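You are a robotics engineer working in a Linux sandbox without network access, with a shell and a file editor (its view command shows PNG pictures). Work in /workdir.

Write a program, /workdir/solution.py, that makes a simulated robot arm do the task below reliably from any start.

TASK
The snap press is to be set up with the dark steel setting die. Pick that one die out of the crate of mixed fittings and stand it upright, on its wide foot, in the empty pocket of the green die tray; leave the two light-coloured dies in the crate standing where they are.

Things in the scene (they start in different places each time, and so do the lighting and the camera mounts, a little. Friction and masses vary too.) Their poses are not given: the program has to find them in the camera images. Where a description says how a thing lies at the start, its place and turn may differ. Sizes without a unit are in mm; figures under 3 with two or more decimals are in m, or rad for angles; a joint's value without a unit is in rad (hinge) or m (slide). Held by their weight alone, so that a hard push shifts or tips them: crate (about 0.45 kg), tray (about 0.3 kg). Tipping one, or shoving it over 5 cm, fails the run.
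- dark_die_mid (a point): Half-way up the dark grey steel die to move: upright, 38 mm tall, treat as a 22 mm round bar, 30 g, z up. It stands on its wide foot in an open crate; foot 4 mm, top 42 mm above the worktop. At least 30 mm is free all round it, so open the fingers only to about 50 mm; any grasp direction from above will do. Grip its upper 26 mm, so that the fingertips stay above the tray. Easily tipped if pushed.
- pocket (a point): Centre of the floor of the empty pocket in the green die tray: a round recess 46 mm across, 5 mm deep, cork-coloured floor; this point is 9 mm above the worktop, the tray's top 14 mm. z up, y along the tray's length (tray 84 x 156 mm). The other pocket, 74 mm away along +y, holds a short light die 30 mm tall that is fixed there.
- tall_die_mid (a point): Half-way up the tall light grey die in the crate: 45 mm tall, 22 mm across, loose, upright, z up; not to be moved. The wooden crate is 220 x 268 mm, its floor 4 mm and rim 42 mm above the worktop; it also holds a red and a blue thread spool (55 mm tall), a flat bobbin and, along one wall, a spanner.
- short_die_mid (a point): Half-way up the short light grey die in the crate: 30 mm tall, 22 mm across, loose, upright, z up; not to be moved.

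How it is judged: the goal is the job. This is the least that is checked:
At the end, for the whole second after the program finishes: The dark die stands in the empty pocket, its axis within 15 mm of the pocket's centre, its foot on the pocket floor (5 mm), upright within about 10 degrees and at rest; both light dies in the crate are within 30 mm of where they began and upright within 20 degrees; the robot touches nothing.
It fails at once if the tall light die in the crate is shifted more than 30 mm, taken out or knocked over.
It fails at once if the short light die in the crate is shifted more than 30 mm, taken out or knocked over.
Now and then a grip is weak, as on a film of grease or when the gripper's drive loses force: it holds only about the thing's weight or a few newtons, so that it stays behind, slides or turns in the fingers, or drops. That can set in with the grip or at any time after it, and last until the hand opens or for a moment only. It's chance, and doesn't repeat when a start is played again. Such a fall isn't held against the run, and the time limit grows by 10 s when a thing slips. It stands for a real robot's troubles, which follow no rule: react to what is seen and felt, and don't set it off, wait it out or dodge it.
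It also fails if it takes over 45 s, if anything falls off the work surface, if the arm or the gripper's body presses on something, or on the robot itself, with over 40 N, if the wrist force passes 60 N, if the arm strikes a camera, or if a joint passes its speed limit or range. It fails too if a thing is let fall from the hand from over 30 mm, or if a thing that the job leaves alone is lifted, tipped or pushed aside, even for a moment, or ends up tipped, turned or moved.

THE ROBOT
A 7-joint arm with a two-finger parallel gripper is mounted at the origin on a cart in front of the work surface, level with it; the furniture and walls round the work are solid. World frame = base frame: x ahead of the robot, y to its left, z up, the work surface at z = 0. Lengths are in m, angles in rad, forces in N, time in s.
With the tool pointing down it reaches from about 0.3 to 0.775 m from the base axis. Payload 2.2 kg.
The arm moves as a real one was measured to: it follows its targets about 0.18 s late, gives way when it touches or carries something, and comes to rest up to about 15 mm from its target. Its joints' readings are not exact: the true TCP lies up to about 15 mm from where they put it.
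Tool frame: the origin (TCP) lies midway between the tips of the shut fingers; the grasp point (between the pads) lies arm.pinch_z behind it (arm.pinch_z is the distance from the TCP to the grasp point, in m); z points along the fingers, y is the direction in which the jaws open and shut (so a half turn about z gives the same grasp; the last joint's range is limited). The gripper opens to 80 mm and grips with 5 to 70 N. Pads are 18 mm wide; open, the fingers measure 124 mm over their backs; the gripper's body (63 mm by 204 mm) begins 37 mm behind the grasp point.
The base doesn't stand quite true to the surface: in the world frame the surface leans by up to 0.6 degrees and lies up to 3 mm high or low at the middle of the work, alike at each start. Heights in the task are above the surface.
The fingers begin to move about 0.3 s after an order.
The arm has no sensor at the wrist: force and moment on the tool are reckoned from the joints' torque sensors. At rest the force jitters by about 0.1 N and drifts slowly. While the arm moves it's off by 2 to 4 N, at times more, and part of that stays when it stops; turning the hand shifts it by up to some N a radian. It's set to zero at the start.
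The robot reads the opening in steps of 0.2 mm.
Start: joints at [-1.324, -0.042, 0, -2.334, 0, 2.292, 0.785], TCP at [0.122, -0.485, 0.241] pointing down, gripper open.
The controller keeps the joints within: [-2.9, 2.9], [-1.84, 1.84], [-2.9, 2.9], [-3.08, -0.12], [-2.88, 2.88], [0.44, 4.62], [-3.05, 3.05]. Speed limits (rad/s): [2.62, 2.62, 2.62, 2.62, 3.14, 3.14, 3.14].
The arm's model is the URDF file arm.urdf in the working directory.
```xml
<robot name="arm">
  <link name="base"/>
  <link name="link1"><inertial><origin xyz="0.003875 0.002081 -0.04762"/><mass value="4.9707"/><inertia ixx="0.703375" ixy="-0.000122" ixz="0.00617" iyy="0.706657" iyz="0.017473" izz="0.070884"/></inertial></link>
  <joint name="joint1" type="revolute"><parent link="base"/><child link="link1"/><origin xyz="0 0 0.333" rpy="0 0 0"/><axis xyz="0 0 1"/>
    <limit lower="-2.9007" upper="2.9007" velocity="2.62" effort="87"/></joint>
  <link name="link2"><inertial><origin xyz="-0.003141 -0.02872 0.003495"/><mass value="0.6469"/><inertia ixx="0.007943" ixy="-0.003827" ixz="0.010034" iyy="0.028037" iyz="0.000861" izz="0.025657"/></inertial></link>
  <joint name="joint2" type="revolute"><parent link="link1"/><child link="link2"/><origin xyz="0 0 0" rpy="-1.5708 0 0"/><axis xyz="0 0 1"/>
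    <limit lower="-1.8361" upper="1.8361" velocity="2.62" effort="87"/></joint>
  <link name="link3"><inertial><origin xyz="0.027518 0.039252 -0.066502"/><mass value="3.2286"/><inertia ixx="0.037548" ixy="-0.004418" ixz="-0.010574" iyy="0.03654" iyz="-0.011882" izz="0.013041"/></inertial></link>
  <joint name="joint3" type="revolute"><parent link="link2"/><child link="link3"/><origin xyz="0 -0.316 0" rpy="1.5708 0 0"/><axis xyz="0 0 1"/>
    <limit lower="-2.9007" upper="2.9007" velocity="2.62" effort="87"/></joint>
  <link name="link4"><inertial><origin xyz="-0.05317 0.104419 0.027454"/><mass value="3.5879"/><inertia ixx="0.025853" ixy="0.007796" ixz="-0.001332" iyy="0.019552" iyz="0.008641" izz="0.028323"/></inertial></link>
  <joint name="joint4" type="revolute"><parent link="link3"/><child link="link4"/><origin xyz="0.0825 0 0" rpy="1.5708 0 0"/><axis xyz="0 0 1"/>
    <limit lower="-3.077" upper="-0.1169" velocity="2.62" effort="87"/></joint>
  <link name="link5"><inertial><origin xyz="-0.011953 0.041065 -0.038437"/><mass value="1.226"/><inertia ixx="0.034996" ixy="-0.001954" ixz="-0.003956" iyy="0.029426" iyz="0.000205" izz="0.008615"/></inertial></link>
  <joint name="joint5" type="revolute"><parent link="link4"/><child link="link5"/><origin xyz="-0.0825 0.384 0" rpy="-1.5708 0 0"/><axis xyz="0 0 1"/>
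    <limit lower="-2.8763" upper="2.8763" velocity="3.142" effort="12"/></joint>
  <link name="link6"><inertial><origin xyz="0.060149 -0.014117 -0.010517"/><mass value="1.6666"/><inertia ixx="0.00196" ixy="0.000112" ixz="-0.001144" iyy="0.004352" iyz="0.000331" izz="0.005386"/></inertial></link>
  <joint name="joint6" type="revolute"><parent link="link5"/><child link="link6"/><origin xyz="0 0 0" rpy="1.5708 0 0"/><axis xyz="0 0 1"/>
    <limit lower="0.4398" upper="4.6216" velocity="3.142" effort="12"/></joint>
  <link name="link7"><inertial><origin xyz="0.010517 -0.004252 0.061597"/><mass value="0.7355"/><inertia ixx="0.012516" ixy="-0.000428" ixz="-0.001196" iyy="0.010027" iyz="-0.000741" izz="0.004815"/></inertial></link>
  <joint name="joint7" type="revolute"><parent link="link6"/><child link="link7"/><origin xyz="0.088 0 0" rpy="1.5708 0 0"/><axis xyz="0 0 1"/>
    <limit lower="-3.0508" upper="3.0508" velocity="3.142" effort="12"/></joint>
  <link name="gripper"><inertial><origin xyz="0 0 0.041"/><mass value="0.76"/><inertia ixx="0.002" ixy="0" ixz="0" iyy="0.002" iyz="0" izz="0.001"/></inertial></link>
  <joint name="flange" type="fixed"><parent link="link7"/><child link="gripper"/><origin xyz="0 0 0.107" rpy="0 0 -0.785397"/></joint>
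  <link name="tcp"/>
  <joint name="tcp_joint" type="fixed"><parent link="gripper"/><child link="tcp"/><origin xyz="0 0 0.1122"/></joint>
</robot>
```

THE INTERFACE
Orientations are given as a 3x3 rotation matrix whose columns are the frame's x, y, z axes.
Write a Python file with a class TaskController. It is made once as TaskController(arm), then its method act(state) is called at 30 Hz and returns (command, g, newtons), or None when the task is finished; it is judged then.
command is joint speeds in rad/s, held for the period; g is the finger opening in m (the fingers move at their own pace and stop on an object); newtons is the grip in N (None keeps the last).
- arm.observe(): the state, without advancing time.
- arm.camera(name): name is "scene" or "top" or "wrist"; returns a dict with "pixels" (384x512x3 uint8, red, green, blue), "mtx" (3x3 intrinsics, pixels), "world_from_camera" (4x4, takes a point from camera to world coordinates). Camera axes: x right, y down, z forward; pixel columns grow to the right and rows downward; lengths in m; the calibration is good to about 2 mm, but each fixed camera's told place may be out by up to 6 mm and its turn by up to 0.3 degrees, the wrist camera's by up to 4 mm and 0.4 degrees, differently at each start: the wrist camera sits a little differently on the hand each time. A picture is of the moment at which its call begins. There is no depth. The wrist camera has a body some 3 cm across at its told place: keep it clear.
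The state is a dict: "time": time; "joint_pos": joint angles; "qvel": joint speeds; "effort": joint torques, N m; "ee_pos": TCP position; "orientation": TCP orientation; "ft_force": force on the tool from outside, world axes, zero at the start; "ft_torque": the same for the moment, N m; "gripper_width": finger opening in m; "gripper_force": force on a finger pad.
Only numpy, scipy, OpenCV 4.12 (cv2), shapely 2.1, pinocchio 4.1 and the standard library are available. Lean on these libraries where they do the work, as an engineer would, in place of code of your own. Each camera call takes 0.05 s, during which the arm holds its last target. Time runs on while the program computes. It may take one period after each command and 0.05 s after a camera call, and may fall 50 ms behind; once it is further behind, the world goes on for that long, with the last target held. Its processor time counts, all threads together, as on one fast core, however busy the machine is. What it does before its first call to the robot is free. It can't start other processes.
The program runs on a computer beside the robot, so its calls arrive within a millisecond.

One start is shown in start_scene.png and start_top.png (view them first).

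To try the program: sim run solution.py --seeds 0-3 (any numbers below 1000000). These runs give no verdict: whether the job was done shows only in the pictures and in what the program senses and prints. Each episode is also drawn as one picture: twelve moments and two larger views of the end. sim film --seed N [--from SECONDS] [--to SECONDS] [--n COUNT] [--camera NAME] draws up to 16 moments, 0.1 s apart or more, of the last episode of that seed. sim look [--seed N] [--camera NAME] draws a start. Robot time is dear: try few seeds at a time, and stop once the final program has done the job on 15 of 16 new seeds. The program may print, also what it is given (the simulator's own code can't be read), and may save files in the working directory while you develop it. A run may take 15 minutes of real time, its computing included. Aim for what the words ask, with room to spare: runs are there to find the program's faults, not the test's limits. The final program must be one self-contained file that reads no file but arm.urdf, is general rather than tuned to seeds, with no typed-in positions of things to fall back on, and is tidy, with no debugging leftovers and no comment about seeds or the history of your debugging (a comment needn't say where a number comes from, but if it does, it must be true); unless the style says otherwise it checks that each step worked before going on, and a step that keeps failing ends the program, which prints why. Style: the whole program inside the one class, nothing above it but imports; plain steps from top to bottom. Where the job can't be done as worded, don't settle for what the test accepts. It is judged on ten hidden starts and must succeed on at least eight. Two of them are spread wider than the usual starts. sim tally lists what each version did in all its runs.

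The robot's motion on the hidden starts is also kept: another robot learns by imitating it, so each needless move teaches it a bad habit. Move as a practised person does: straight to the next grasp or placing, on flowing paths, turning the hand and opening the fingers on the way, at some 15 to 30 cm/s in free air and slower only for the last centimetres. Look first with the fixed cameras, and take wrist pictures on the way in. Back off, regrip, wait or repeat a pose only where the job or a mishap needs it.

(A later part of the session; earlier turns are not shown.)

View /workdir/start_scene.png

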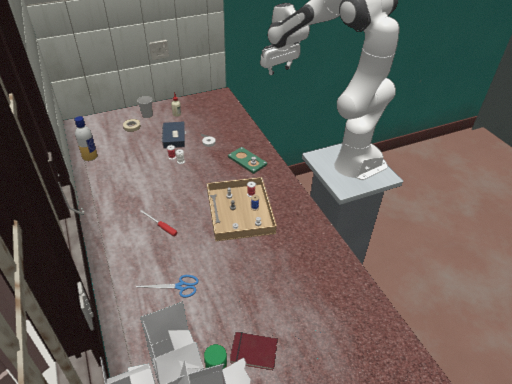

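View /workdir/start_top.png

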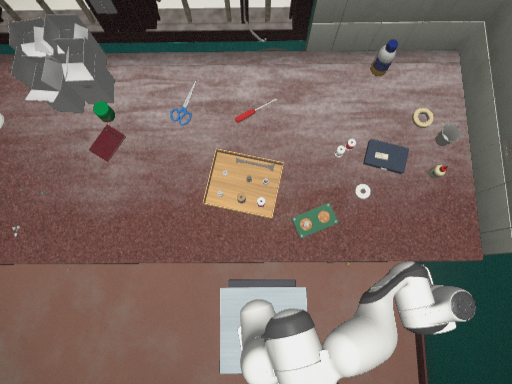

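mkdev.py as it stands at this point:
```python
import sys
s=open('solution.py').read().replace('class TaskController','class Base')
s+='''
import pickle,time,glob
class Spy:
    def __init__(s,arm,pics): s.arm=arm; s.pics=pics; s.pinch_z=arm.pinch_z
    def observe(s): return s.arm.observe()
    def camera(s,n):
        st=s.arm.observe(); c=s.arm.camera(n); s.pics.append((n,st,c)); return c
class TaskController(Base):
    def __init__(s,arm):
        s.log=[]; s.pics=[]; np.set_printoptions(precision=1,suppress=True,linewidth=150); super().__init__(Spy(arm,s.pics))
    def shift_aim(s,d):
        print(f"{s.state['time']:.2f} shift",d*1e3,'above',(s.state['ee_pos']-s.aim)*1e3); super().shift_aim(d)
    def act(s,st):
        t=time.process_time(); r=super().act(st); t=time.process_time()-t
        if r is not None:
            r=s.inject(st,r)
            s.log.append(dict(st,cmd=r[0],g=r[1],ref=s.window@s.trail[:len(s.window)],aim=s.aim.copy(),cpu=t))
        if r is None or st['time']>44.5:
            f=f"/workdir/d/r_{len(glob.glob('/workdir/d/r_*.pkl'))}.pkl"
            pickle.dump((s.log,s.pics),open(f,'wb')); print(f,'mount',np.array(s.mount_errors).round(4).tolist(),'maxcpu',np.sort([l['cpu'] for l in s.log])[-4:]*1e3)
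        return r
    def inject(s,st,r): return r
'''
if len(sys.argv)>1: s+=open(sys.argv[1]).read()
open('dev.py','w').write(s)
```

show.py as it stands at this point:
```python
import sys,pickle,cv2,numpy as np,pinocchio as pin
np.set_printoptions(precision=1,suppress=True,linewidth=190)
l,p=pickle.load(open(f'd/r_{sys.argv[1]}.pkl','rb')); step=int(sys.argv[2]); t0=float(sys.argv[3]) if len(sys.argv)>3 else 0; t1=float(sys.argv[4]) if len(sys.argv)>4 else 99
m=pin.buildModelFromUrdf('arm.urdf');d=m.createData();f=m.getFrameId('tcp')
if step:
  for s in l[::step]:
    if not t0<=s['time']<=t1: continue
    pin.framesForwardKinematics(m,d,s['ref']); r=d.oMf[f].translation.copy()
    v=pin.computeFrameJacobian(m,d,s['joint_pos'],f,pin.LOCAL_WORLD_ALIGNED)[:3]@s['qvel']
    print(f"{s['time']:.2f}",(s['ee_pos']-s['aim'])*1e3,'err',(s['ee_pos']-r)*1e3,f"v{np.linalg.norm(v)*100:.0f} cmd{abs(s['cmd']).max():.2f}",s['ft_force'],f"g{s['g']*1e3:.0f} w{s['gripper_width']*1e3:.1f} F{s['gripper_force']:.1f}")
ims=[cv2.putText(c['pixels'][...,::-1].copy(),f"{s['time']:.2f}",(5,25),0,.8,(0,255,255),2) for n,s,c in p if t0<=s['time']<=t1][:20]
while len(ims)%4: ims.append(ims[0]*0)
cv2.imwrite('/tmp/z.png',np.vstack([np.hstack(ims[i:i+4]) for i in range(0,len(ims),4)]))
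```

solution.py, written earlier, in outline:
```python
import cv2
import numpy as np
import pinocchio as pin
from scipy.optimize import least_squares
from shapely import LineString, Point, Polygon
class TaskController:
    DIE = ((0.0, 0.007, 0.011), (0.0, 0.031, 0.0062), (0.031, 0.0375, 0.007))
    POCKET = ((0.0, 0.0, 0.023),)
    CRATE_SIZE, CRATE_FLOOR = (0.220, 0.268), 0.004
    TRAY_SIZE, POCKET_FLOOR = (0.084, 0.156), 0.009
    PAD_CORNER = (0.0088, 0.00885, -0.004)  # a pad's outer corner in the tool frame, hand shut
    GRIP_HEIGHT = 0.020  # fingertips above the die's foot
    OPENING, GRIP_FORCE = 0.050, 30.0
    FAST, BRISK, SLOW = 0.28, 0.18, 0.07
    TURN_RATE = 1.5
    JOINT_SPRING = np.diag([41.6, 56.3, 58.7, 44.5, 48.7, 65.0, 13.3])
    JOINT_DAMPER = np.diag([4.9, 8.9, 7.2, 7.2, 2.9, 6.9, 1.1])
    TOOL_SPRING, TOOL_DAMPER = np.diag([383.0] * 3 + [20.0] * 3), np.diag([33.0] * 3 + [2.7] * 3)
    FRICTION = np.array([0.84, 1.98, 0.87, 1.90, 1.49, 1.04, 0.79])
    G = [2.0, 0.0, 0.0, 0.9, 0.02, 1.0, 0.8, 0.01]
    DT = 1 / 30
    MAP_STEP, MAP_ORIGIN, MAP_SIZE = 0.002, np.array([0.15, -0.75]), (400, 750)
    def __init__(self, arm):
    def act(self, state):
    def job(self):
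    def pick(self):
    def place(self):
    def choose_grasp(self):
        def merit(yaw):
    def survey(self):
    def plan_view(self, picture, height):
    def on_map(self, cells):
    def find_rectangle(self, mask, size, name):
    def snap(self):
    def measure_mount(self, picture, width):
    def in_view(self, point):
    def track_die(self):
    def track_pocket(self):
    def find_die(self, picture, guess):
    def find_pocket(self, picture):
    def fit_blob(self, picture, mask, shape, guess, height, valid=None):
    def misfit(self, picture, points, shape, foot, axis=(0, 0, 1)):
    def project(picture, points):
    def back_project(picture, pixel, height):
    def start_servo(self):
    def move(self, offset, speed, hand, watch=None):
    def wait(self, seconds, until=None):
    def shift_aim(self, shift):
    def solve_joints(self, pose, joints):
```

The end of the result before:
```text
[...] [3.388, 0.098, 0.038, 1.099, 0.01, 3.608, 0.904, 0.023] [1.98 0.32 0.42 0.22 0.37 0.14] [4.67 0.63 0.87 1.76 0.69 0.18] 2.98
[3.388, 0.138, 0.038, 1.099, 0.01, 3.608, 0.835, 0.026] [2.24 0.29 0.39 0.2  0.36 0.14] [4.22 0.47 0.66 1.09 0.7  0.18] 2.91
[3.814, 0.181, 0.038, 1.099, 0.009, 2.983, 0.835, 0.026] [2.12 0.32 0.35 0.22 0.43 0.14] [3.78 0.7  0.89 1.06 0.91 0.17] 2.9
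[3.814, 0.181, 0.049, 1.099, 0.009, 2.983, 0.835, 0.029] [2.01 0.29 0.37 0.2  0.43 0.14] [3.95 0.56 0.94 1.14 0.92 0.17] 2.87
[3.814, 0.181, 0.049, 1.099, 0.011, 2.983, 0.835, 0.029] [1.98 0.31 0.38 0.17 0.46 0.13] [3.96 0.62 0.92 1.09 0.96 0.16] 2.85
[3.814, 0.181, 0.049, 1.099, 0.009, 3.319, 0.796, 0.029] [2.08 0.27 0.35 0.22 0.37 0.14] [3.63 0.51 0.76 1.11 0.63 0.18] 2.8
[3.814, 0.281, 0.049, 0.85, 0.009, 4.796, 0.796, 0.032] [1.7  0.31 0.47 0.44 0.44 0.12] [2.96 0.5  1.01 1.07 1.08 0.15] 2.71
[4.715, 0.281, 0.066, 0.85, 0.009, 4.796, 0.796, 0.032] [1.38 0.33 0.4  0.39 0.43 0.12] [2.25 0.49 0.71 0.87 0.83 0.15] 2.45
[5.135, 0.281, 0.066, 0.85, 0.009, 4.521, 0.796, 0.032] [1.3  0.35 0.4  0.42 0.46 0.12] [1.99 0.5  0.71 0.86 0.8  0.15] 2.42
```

```bash
cd /workdir; sed -i 's/G = \[2.0.*/G = [3.5, 0.2, 0.06, 0.85, 0.012, 2.5, 0.8, 0.03]/' solution.py; python mkdev.py; sim run dev.py --seeds 1; python show.py 1 3
```

View /tmp/z.png

```text
seed 1: ran (10.93 s)
  peaks (forces smoothed over 0.04 s; joint_speed as a share of its limit): {'wrist_N': 5.0, 'joint_speed': 0.29}
  printed:
    3.08 shift [14.9 -6.1  2. ] above [-39.6 -71.5 115.2]
    3.33 shift [ 0.8 -2.7  6.3] above [-22.8 -11.6 103.6]
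    3.58 shift [-0.4  0.1  0. ] above [-0.9  5.7 69.6]
    3.83 shift [-0.6  0.9  0.5] above [ 0.3  1.1 32.1]
    7.13 shift [ 13.  -14.5   9.1] above [ 6.1 22.5 84.4]
    7.38 shift [-0.8  0.4 -0.5] above [-12.3  12.7  52.9]
    7.63 shift [-0.8  0.4 -0.3] above [-0.1  3.4 18.6]
    /workdir/d/r_1.pkl mount [[0.0023, 0.0006, 0.0003], [0.0023, 0.0006, 0.0003], [0.0023, 0.0006, 0.0003], [0.0022, 0.0005, 0.0004], [0.0023, 0.0006, 0.0003]] maxcpu [12.8 12.9 15.2 20.1]
seed 1 drawn, picture: /workdir/pics/film_7_1.png
1 run
0.00 [-411.2 -731.2  216.4] err [-0. -0.  0.] v0 cmd0.29 [0. 0. 0.] g50 w80.5 F0.0
0.15 [-411.2 -731.2  216.3] err [-0.  0. -0.] v0 cmd0.36 [ 0.  -0.1  0.2] g50 w80.5 F0.0
0.25 [-410.9 -729.6  215.2] err [-0.5  0.4 -1. ] v4 cmd0.65 [-0.9 -0.6 -0.2] g50 w80.5 F0.0
0.35 [-407.1 -723.3  213.2] err [-0.8 -0.3 -2. ] v12 cmd0.74 [ 0.2 -0.4 -0.1] g50 w80.5 F0.0
0.45 [-397.2 -709.3  211. ] err [-0.3 -2.  -2. ] v22 cmd0.59 [-0.  -0.4  0.7] g50 w74.3 F0.0
0.55 [-383.4 -687.3  208. ] err [ 0.7 -2.3 -1.5] v29 cmd0.52 [ 0.6 -0.4 -0.3] g50 w64.8 F0.0
0.65 [-369.1 -661.9  204.9] err [ 1.4 -1.1 -0.9] v30 cmd0.52 [ 1.2  1.7 -0.1] g50 w54.8 F0.0
0.75 [-355.6 -636.2  202. ] err [ 1.3  0.4 -0.2] v29 cmd0.56 [ 0.5  1.6 -0.9] g50 w50.6 F0.0
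0.85 [-342.7 -611.2  198.7] err [0.6 1.2 0.3] v28 cmd0.60 [1.  0.6 0.8] g50 w50.1 F0.0
0.95 [-329.8 -586.6  195. ] err [-0.2  1.6  0.2] v28 cmd0.64 [0.5 2.4 0. ] g50 w50.1 F0.0
1.05 [-316.7 -562.3  191. ] err [-0.7  1.7  0. ] v28 cmd0.68 [ 1.2  0.7 -0.1] g50 w49.9 F0.0
1.15 [-303.4 -538.2  187.1] err [-1.   1.6 -0.2] v28 cmd0.72 [ 1.1  1.9 -0.8] g50 w49.9 F0.0
1.25 [-290.  -514.3  183.2] err [-1.2  1.3 -0.4] v28 cmd0.73 [1.5 1.8 0.3] g50 w49.9 F0.0
1.35 [-276.4 -490.5  179.5] err [-1.2  1.  -0.3] v28 cmd0.80 [ 1.   1.6 -0.1] g50 w49.9 F0.0
1.45 [-262.7 -466.6  175.9] err [-1.1  0.7 -0.3] v28 cmd0.88 [ 1.5  2.3 -0.3] g50 w49.9 F0.0
1.55 [-248.9 -442.4  172.2] err [-0.9  0.7 -0.2] v28 cmd0.75 [ 1.9  3.2 -0.1] g50 w49.9 F0.0
1.65 [-235.5 -418.   168.6] err [-1.   1.  -0.1] v28 cmd0.72 [ 1.1  2.7 -0. ] g50 w49.9 F0.0
1.75 [-221.5 -394.3  165.4] err [-0.6  0.6  0.4] v28 cmd0.70 [ 0.8  2.6 -0.4] g50 w49.9 F0.0
1.85 [-207.4 -370.6  162.3] err [-0.1  0.1  0.8] v28 cmd0.66 [ 1.4  3.4 -0.1] g50 w49.9 F0.0
1.95 [-193.6 -347.   158.7] err [ 0.1 -0.4  0.9] v28 cmd0.60 [1.5 3.7 0.2] g50 w49.9 F0.0
2.05 [-179.9 -323.1  154.8] err [ 0.2 -0.7  0.7] v28 cmd0.59 [ 1.5  3.3 -0.5] g50 w49.9 F0.0
2.15 [-166.3 -298.8  150.8] err [ 0.2 -0.6  0.3] v28 cmd0.55 [ 0.8  4.4 -0.6] g50 w49.9 F0.0
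2.25 [-152.8 -274.7  146.8] err [ 0.2 -0.6 -0.1] v28 cmd0.51 [1.8 5.4 0. ] g50 w49.9 F0.0
2.35 [-139.3 -250.4  142.7] err [ 0.1 -0.6 -0.5] v28 cmd0.52 [ 1.8  4.5 -0.6] g50 w49.9 F0.0
2.45 [-125.8 -226.2  138.8] err [-0.  -0.6 -0.8] v28 cmd0.55 [ 1.1  4.5 -0.5] g50 w49.9 F0.0
2.55 [-112.3 -201.8  134.9] err [-0.2 -0.5 -1. ] v28 cmd0.68 [1.1 4.7 0.2] g50 w49.9 F0.0
2.65 [ -98.8 -177.4  131.2] err [-0.3 -0.4 -1.1] v28 cmd0.64 [0.5 4.4 0.4] g50 w49.9 F0.0
2.75 [ -84.7 -152.9  127.7] err [ 0.2 -0.1 -0.9] v29 cmd0.69 [ 1.1  4.7 -0.4] g50 w49.9 F0.0
2.85 [ -70.7 -128.3  124. ] err [ 0.6  0.2 -0.9] v28 cmd0.74 [0.2 4.6 0.5] g50 w49.9 F0.0
2.95 [ -57.5 -103.9  120. ] err [ 0.2  0.3 -1.2] v28 cmd0.77 [-1.   4.9  0.7] g50 w49.9 F0.0
3.05 [-44.1 -79.6 116.4] err [ 0.   0.4 -1.1] v28 cmd0.81 [0.3 5.1 0.1] g50 w49.9 F0.0
3.20 [-39.4 -37.8 109.1] err [-0.7 -0.3 -0.9] v25 cmd0.69 [0.6 6.4 0.8] g50 w49.9 F0.0
3.30 [-27.2 -17.6 105.1] err [-1.6 -1.6 -0.7] v23 cmd0.37 [-1.7  5.4  0.3] g50 w49.9 F0.0
3.45 [-9.4  5.2 88.5] err [0.3 2.4 1.3] v15 cmd0.86 [-0.1  7.1  1.1] g50 w49.9 F0.0
3.55 [-2.4  6.5 75.2] err [0.6 3.1 2.1] v17 cmd0.20 [1.  7.3 0.3] g50 w49.9 F0.0
3.70 [ 1.5  2.9 49.3] err [ 1.4  1.6 -1. ] v16 cmd0.19 [-0.6  5.6 -2. ] g50 w49.9 F0.0
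3.80 [ 0.6  1.4 35.7] err [ 0.3  1.  -2.6] v11 cmd0.17 [-0.9  6.8 -1.1] g50 w49.9 F0.0
3.95 [ 0.2 -0.  22.1] err [-0.6  0.9 -2.6] v6 cmd0.17 [-0.6  5.8  0.5] g50 w49.9 F0.0
4.05 [ 0.1  0.1 16.6] err [-0.5  0.9 -1. ] v6 cmd0.09 [-1.3  6.1  0.2] g50 w49.9 F0.0
4.15 [ 0.3  0.1 10.8] err [-0.1  0.7 -0.1] v6 cmd0.05 [-0.7  6.1  0.1] g50 w49.9 F0.0
4.25 [0.3 0.1 4.9] err [ 0.   0.4 -0.1] v5 cmd0.12 [-1.1  5.6 -0.3] g0 w49.9 F0.0
4.35 [0.1 0.2 0.8] err [ 0.   0.3 -0.6] v3 cmd0.22 [-2.   6.5 -0.6] g0 w49.9 F0.0
4.45 [-0.2  0.  -0.6] err [-0.2  0.  -0.8] v0 cmd0.01 [-2.   5.6 -1.1] g0 w49.9 F0.0
4.55 [-0.1 -0.1 -0.5] err [-0.1 -0.1 -0.5] v0 cmd0.00 [-1.5  5.7 -0.6] g0 w49.9 F0.0
4.65 [-0.1 -0.1 -0.5] err [-0.1 -0.1 -0.5] v0 cmd0.01 [-1.7  5.4 -0.6] g0 w43.8 F0.0
4.75 [-0.  -0.1 -0.5] err [-0.  -0.1 -0.5] v0 cmd0.01 [-1.7  5.7 -0.6] g0 w34.2 F0.0
4.85 [-0.1 -0.1 -0.5] err [-0.1 -0.1 -0.5] v0 cmd0.00 [-1.8  5.8 -0.3] g0 w24.3 F0.2
5.00 [ 0.  -0.1 -0.4] err [ 0.  -0.1 -0.4] v0 cmd0.36 [-1.9  5.3 -0.9] g0 w21.7 F29.9
5.10 [0.6 0.  0.9] err [ 0.6  0.  -0.1] v3 cmd0.38 [-1.5  5.9 -1.2] g0 w21.7 F29.9
5.20 [2.4 0.5 6.4] err [2.3 0.5 0.2] v8 cmd0.41 [-0.5  6.4 -0.9] g0 w21.7 F29.9
5.30 [ 3.1 -0.2 17.3] err [ 2.8 -0.2 -0.6] v14 cmd0.35 [-1.2  5.8 -1.2] g0 w21.7 F29.9
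5.40 [127.4 394.1  38. ] err [ 2.9 -1.2 -0.8] v19 cmd0.32 [-0.3  5.  -0. ] g0 w21.7 F29.9
5.50 [126.8 393.8  57.1] err [ 2.3 -1.4  0.4] v20 cmd0.32 [-0.8  5.3 -0.9] g0 w21.7 F29.9
5.60 [125.5 393.1  75.5] err [ 1.3 -1.3  1.8] v17 cmd0.60 [-2.4  7.1 -0.2] g0 w21.7 F29.9
5.70 [123.  388.   89.4] err [ 0.8 -0.   3. ] v14 cmd0.74 [-0.8  7.   0.9] g0 w21.7 F29.9
5.80 [118.1 373.2  95.6] err [0.6 1.2 3.3] v22 cmd0.63 [-0.1  6.8  0.2] g0 w21.7 F29.9
5.90 [110.7 349.2  95.3] err [0.5 1.1 2.1] v28 cmd0.50 [-1.2  7.5  0. ] g0 w21.7 F29.9
6.00 [102.2 321.3  92.7] err [ 0.4 -0.1  0.1] v30 cmd0.51 [-1.4  5.4 -0.2] g0 w21.7 F29.9
6.10 [ 92.9 293.6  90.5] err [-0.5 -1.1 -1.5] v29 cmd0.53 [-1.2  6.3 -1.7] g0 w21.7 F29.9
6.20 [ 84.1 267.   89.6] err [-1.  -0.9 -1.8] v28 cmd0.56 [-1.9  6.7 -0.2] g0 w21.7 F29.9
6.30 [ 75.2 240.7  89.2] err [-1.5 -0.5 -1.5] v28 cmd0.57 [-1.2  6.6 -0.7] g0 w21.7 F29.9
6.40 [ 66.5 214.3  89. ] err [-1.8 -0.2 -1.1] v28 cmd0.59 [-1.6  6.4  0.4] g0 w21.7 F29.9
6.50 [ 58.  187.8  88.8] err [-1.9  0.  -0.6] v28 cmd0.61 [-0.1  5.3 -0. ] g0 w21.7 F29.9
6.60 [ 49.6 161.3  88.5] err [-1.8  0.3 -0.3] v28 cmd0.63 [-0.2  5.8 -0.4] g0 w21.7 F29.9
6.70 [ 41.4 134.8  88.1] err [-1.7  0.5 -0.1] v28 cmd0.63 [-1.7  5.3  0.1] g0 w21.7 F29.9
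6.80 [ 33.2 108.2  87.6] err [-1.5  0.6  0.1] v28 cmd0.63 [ 0.5  6.2 -0.5] g0 w21.7 F29.9
6.90 [25.  81.6 87.1] err [-1.3  0.7  0.2] v28 cmd0.57 [-0.2  5.8 -1. ] g0 w21.7 F29.9
7.00 [16.8 55.  86.5] err [-1.1  0.7  0.2] v28 cmd0.49 [0.4 5.5 0.2] g0 w21.7 F29.9
7.10 [ 8.6 29.8 85.2] err [-1.3  0.6  0.1] v24 cmd0.59 [-1.7  4.9  0.4] g0 w21.7 F29.9
7.25 [-12.6  19.2  68.7] err [-1.6 -0.4  2.1] v13 cmd0.65 [-2.1  4.3  0. ] g0 w21.7 F29.9
7.35 [-13.2  13.6  57.8] err [-1.4 -0.3  4.4] v14 cmd0.35 [-1.6  4.6  1.1] g0 w21.7 F29.9
7.50 [-6.6  9.2 34.7] err [-1.1  2.4  1.5] v16 cmd0.17 [-1.2  6.4 -0.1] g0 w21.7 F29.9
7.60 [-1.7  5.  21.9] err [-0.4  3.  -1.3] v13 cmd0.15 [-0.5  6.  -1.1] g0 w21.7 F29.9
7.75 [ 3.  -0.4 10.4] err [ 1.8  0.3 -3.2] v6 cmd0.20 [0.3 4.9 0.6] g0 w21.7 F29.9
7.85 [ 2.4 -0.5  5.5] err [ 1.5 -0.  -2.9] v5 cmd0.07 [-0.6  5.7  0.4] g0 w21.7 F29.9
7.95 [1.8 0.  1.4] err [ 1.2  0.3 -2.1] v4 cmd0.08 [0.  4.6 0.6] g0 w21.7 F29.9
8.05 [ 1.7  0.3 -1. ] err [ 1.5  0.4 -1. ] v2 cmd0.33 [-0.4  5.2  3.9] g0 w21.7 F29.9
8.15 [ 2.   0.2 -1. ] err [2.  0.2 0.7] v0 cmd0.06 [-0.1  5.5  2.5] g0 w21.7 F29.9
8.25 [ 2.   0.1 -1. ] err [2.  0.1 1. ] v0 cmd0.01 [-0.2  5.7  3. ] g50 w21.7 F29.9
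8.35 [ 2.   0.1 -1. ] err [2.  0.1 1. ] v0 cmd0.01 [-0.2  5.6  3.2] g50 w21.7 F29.9
8.45 [ 1.9  0.  -1. ] err [1.9 0.  1. ] v0 cmd0.02 [-0.2  5.9  3.5] g50 w21.7 F29.9
8.55 [ 1.8 -0.  -1. ] err [ 1.8 -0.   1. ] v0 cmd0.02 [-0.1  5.9  4.2] g50 w21.7 F29.9
8.65 [ 0.7  0.1 -1.6] err [0.7 0.1 0.4] v2 cmd0.10 [-0.6  5.5  1. ] g50 w27.9 F0.0
8.75 [-1.1  0.2 -2.4] err [-1.1  0.2 -0.4] v1 cmd0.44 [-0.9  5.8  0.5] g50 w37.5 F0.0
8.85 [-1.2  0.  -2.4] err [-1.2  0.  -0.6] v1 cmd0.45 [-0.8  6.   0.5] g50 w46.9 F0.0
8.95 [-0.5 -0.5 -0.2] err [-0.5 -0.4 -1.1] v4 cmd0.57 [-1.1  5.9 -1. ] g50 w49.6 F0.0
9.05 [-0.1 -1.4  6.8] err [-0.3 -1.2 -2.5] v10 cmd0.53 [-0.1  5.8 -1.2] g50 w49.9 F0.0
9.15 [-0.6 -2.  20.2] err [-0.9 -1.8 -3.7] v17 cmd0.39 [-0.4  4.6 -0.2] g50 w49.9 F0.0
9.25 [-0.2 -2.2 38.9] err [-0.5 -1.9 -2.4] v20 cmd0.18 [-0.7  5.9 -0.4] g50 w49.9 F0.0
9.35 [-0.6 -1.9 57.3] err [-0.7 -1.8  0.6] v16 cmd0.19 [-0.8  5.9  1. ] g50 w49.9 F0.0
9.45 [-1.4 -1.5 69.9] err [-1.4 -1.4  3.7] v9 cmd0.57 [-0.5  5.   1. ] g50 w49.9 F0.0
9.55 [-0.9 -1.5 74.9] err [-1.  -1.4  5.2] v1 cmd0.04 [-0.4  5.9  1.3] g50 w49.9 F0.0
```

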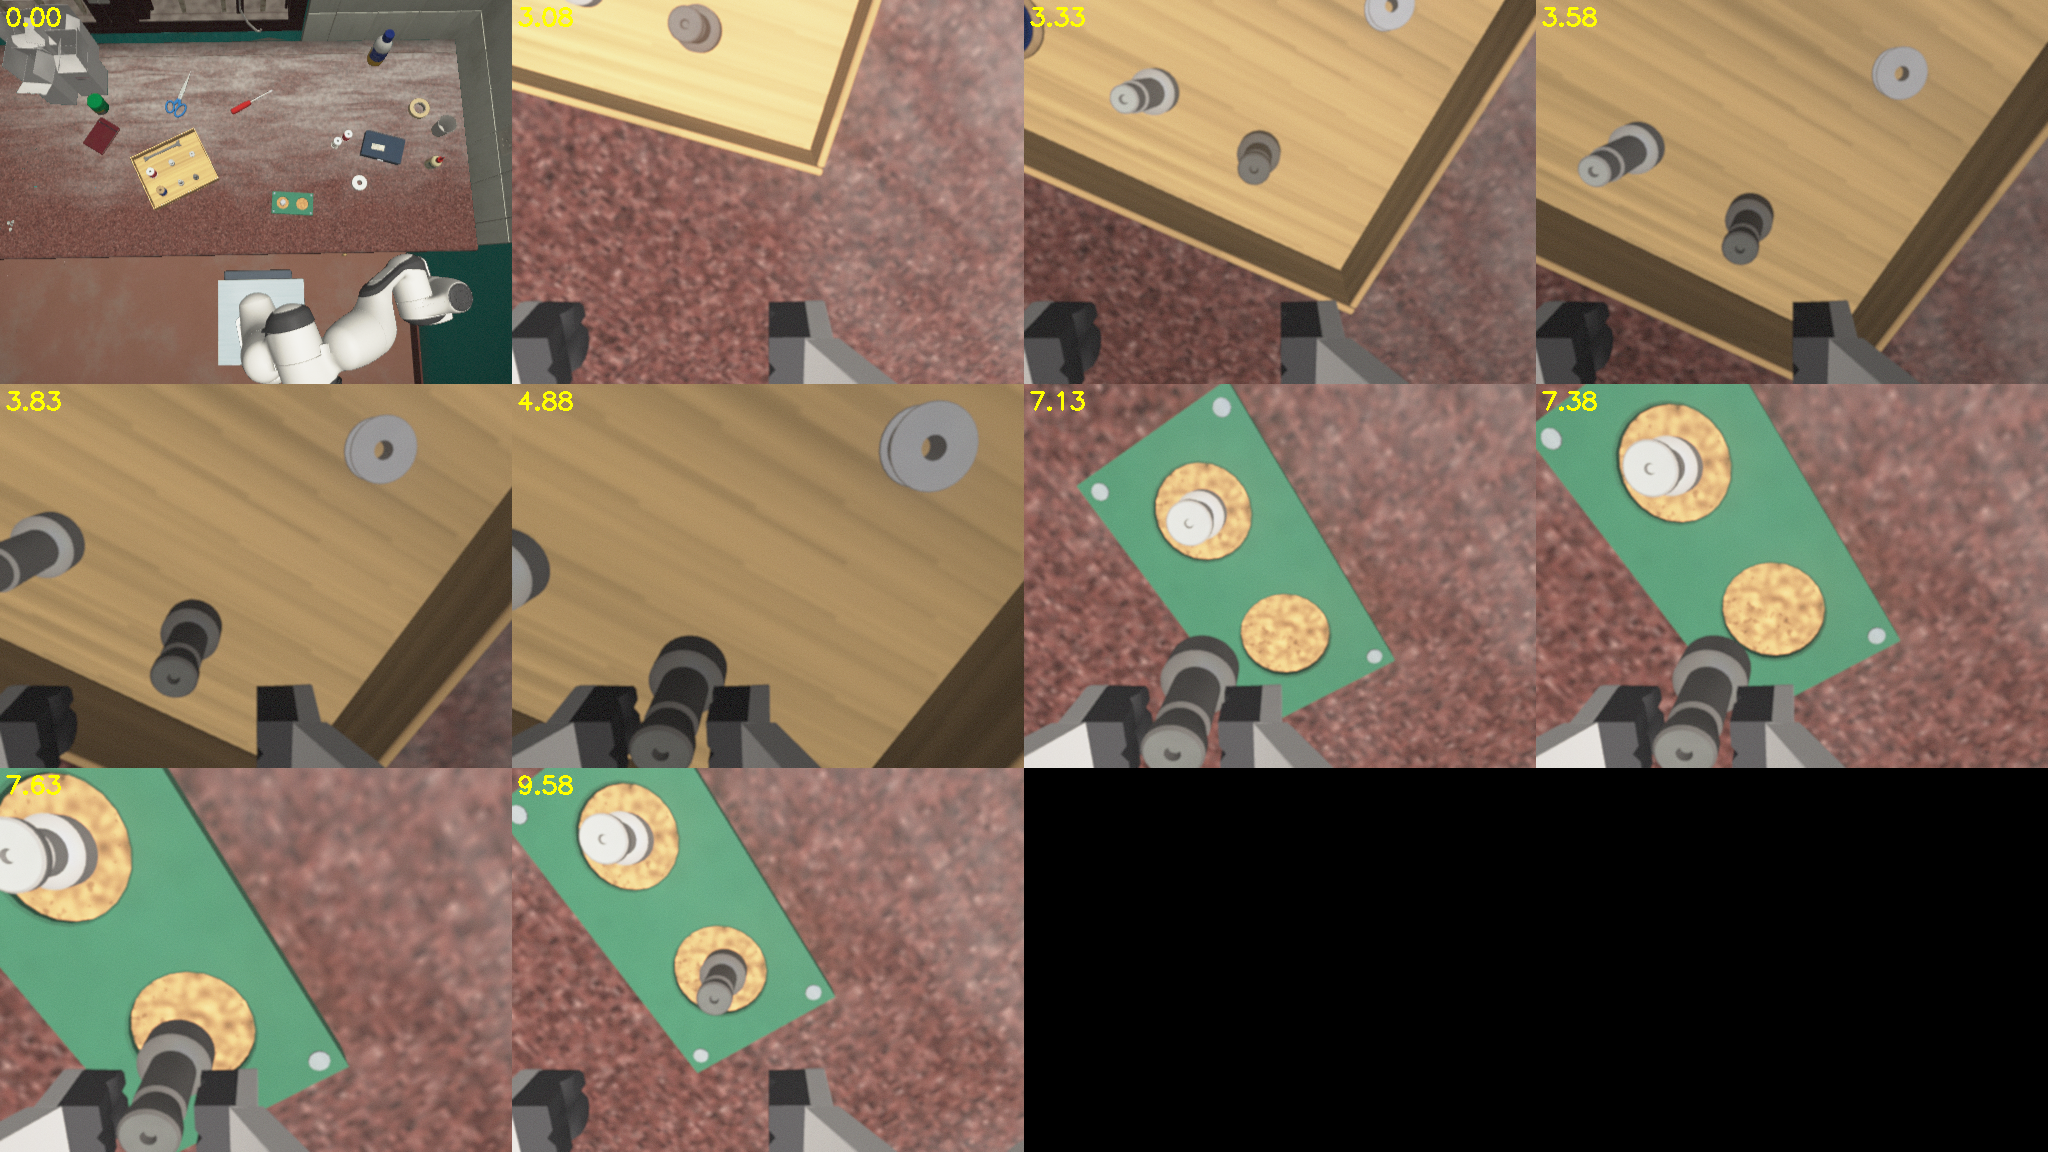

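```bash
cd /workdir; cat > inj_drop.txt <<'E'
    def place(self):
        up = np.array([0, 0, 1.0]); hand = self.lead.rotation.copy()
        yield from self.move(0.09 * up, self.BRISK, hand)
        self.aim = self.pocket + self.held
        def w():
            if np.linalg.norm((self.state['ee_pos']-self.aim)[:2])<0.28: self.opening=0.05
            return self.state['gripper_width']>0.025
        yield from self.move(0.085 * up, self.FAST, hand, w)
        self.aim=self.lead.translation.copy()
        def look():
            if self.state['time']-self.last_look>0.3: self.snap()
        yield from self.move(0.08*up,self.FAST,hand,look)
        yield from self.wait(2,look)
        self.arm.camera('top'); self.arm.camera('scene')
E
python mkdev.py inj_drop.txt; sim run dev.py --seeds 2; python show.py 2 0 4.5
```

View /tmp/z.png

```text
seed 2: ran (11.12 s)
  peaks (forces smoothed over 0.04 s; joint_speed as a share of its limit): {'wrist_N': 2.19, 'joint_speed': 0.36}
  printed:
    3.28 shift [5.3 0.4 5.7] above [-49.  -87.6 116.9]
    3.53 shift [ 1.2 -2.4  4.7] above [-22.8 -31.2 102.8]
    3.78 shift [ 0.1 -1.2  0. ] above [-0.7  4.  84.1]
    4.03 shift [-1.3  0.8 -0.6] above [ 0.6  2.9 45.1]
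    4.28 shift [-0.6  0.5  0.1] above [ 0.6  0.4 21.4]
    /workdir/d/r_2.pkl mount [[0.0038, -0.0027, -0.0011], [0.0038, -0.0027, -0.0011], [0.0038, -0.0027, -0.001], [0.0038, -0.0027, -0.001], [0.0037, -0.0027, -0.0009]] maxcpu [11.7 11.8 12.8 18.9]
seed 2 drawn, picture: /workdir/pics/film_8_2.png
1 run
```

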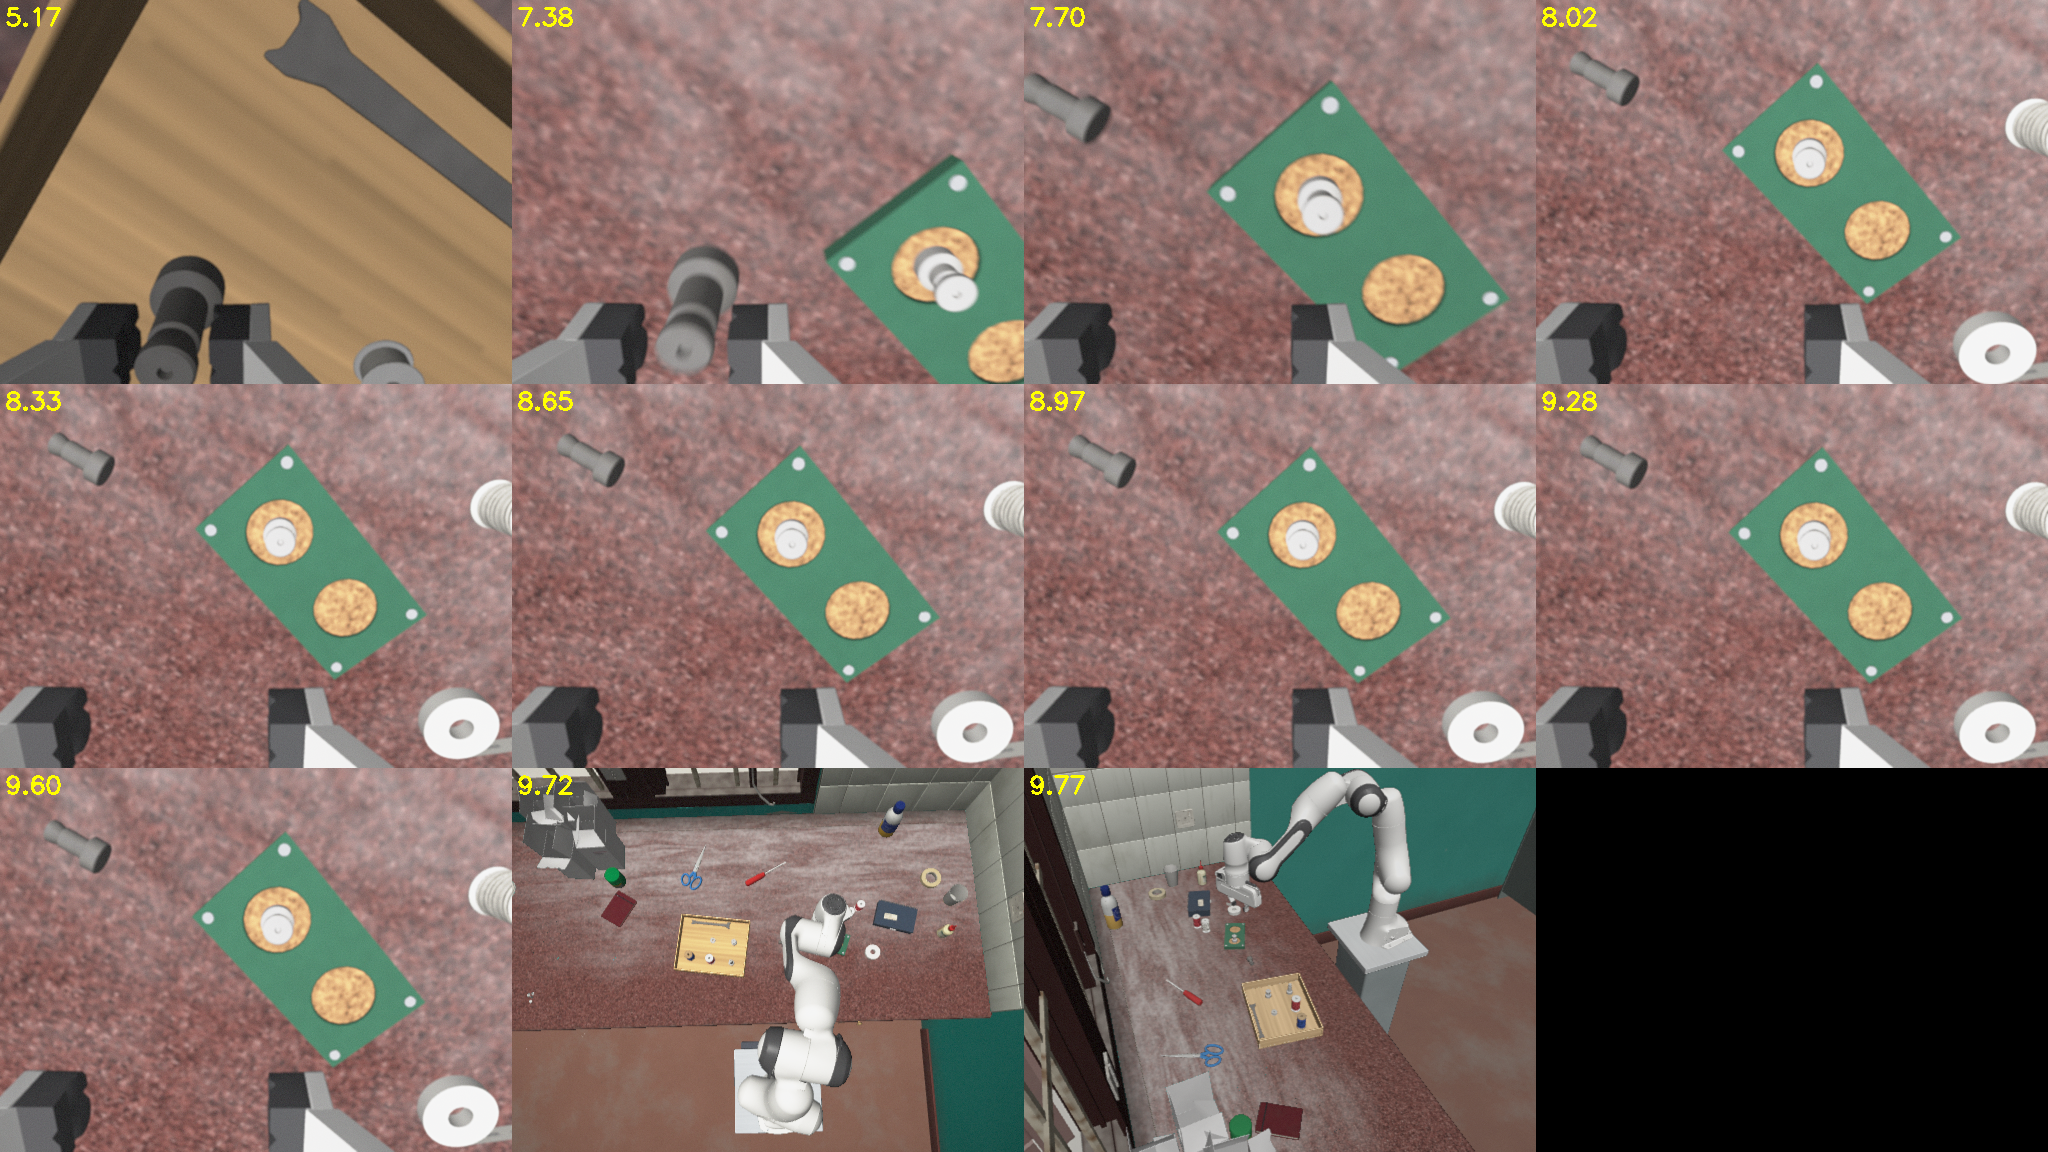

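```bash
cd /workdir; cat > /tmp/e.py <<'E'
import sys;sys.path.insert(0,'.')
import pickle,cv2,numpy as np
from scipy.optimize import least_squares
from solution import TaskController as T
np.set_printoptions(precision=2,suppress=True,linewidth=170)
t=T(None);L=lambda k:pickle.load(open(f'd/r_{k}.pkl','rb'))[1]
p0,p1,p2=L(0),L(1),L(2)
def tint(px):
    f=cv2.GaussianBlur(px,(0,0),1).astype('f4'); return np.hypot(f[...,0]-f[...,1],0.5*(f[...,1]-f[...,2])),f
out=[]
for c in (p2[7],p2[9],p2[12],p1[1],p1[2],p1[8],p1[10],p0[9]):
    ti,f=tint(c[2]['pixels']); bg=cv2.resize(cv2.medianBlur(np.uint8(ti[::4,::4]),31),None,fx=4,fy=4)
    out.append(np.vstack([c[2]['pixels'][...,::-1],cv2.cvtColor(np.uint8(np.clip(ti*5,0,255)),8),cv2.cvtColor(np.uint8(ti<0.5*bg)*255,8)]))
cv2.imwrite('/tmp/z.png',cv2.resize(np.vstack([np.hstack(out[:4]),np.hstack(out[4:])]),None,fx=.8,fy=.8))
cv2.imwrite('/tmp/y.png',cv2.resize(p2[12][2]['pixels'][35:115,35:125,::-1],None,fx=9,fy=9,interpolation=2))
E
python /tmp/e.py
```

View /tmp/z.png

View /tmp/y.png

```text
Traceback (most recent call last):
  File "/tmp/e.py", line 11, in <module>
    for c in (p2[7],p2[9],p2[12],p1[1],p1[2],p1[8],p1[10],p0[9]):
                                                   ~~^^^^
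IndexError: list index out of range
```

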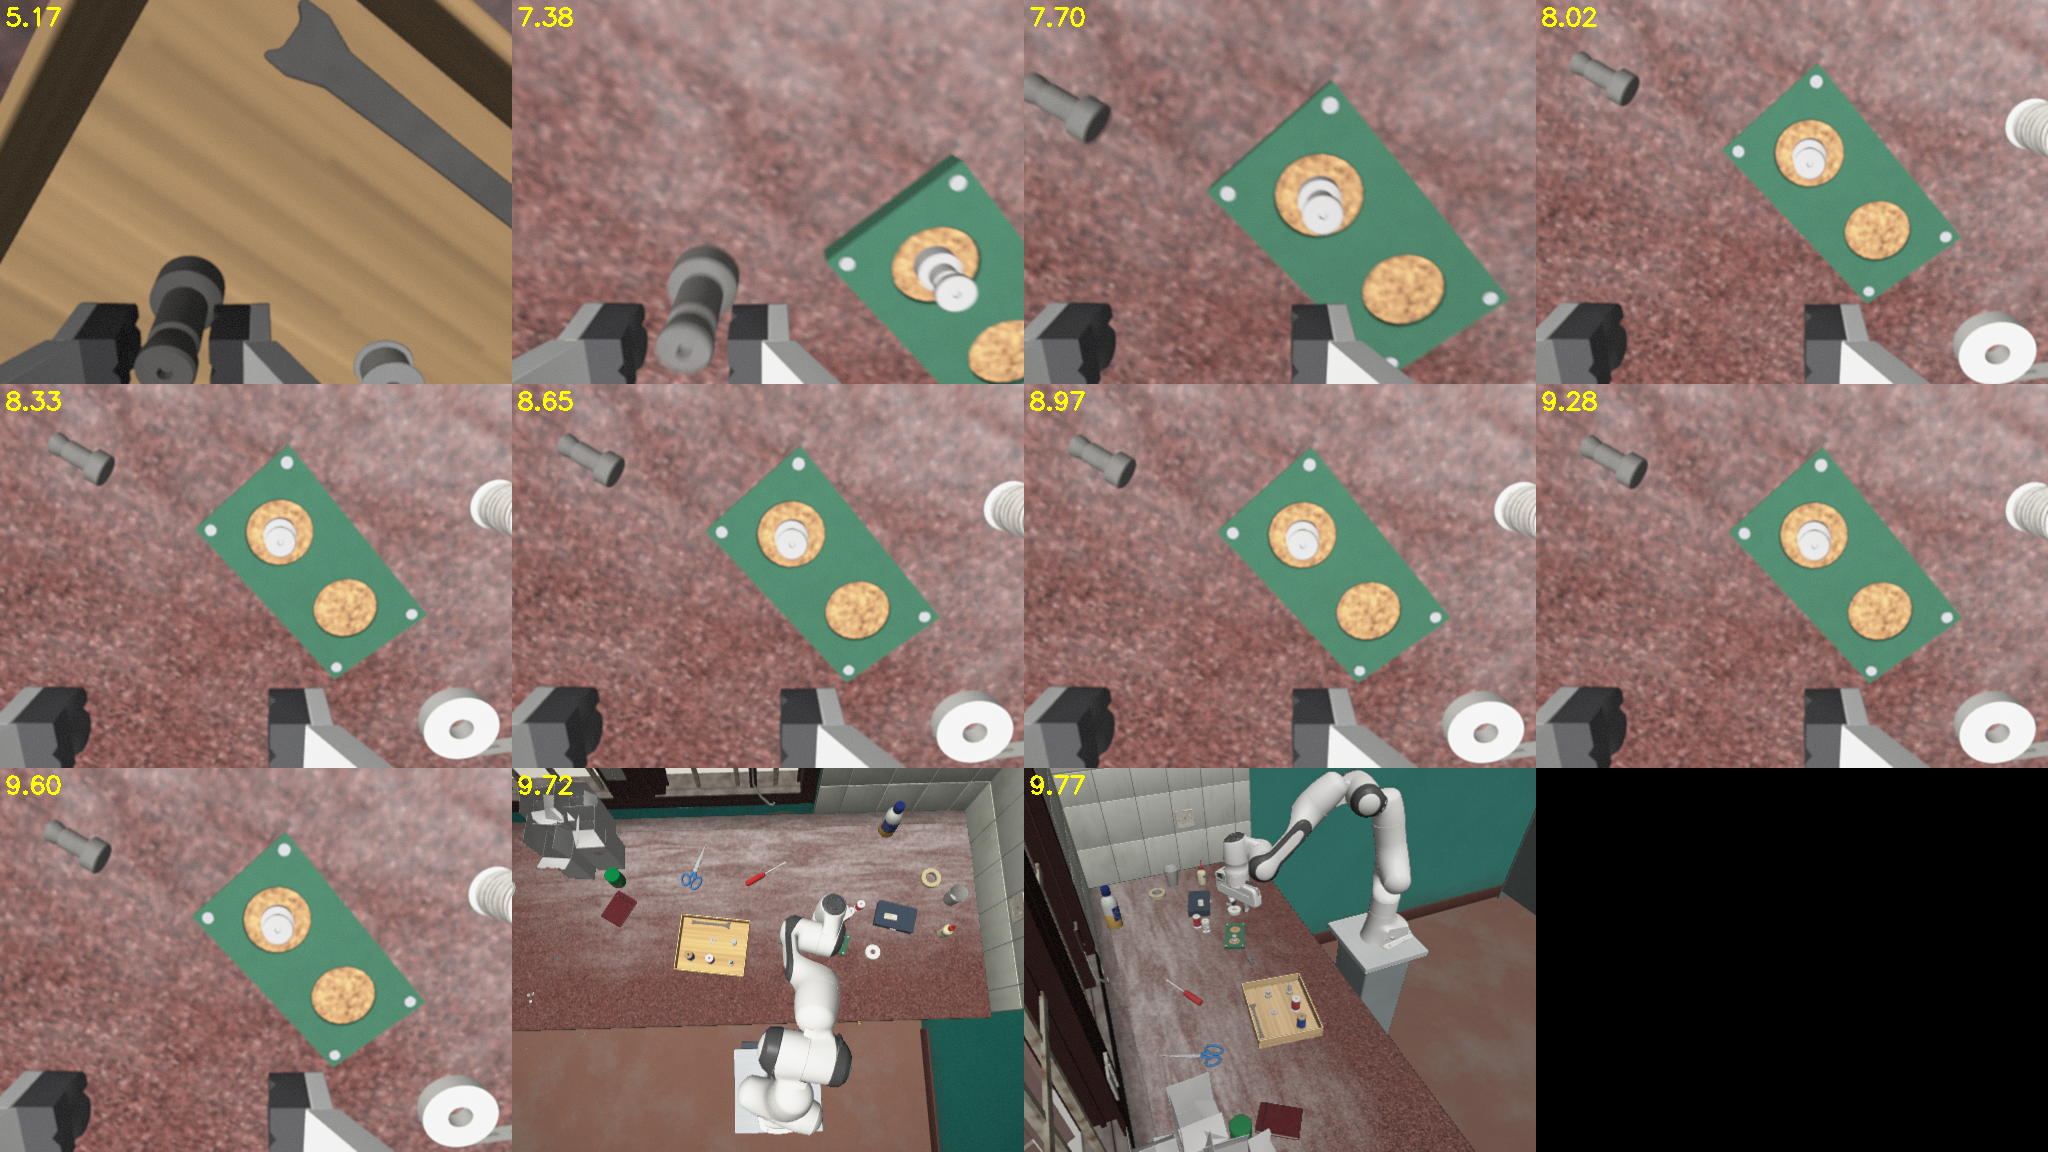

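```text
The path /tmp/y.png does not exist. Please provide a valid path.
```

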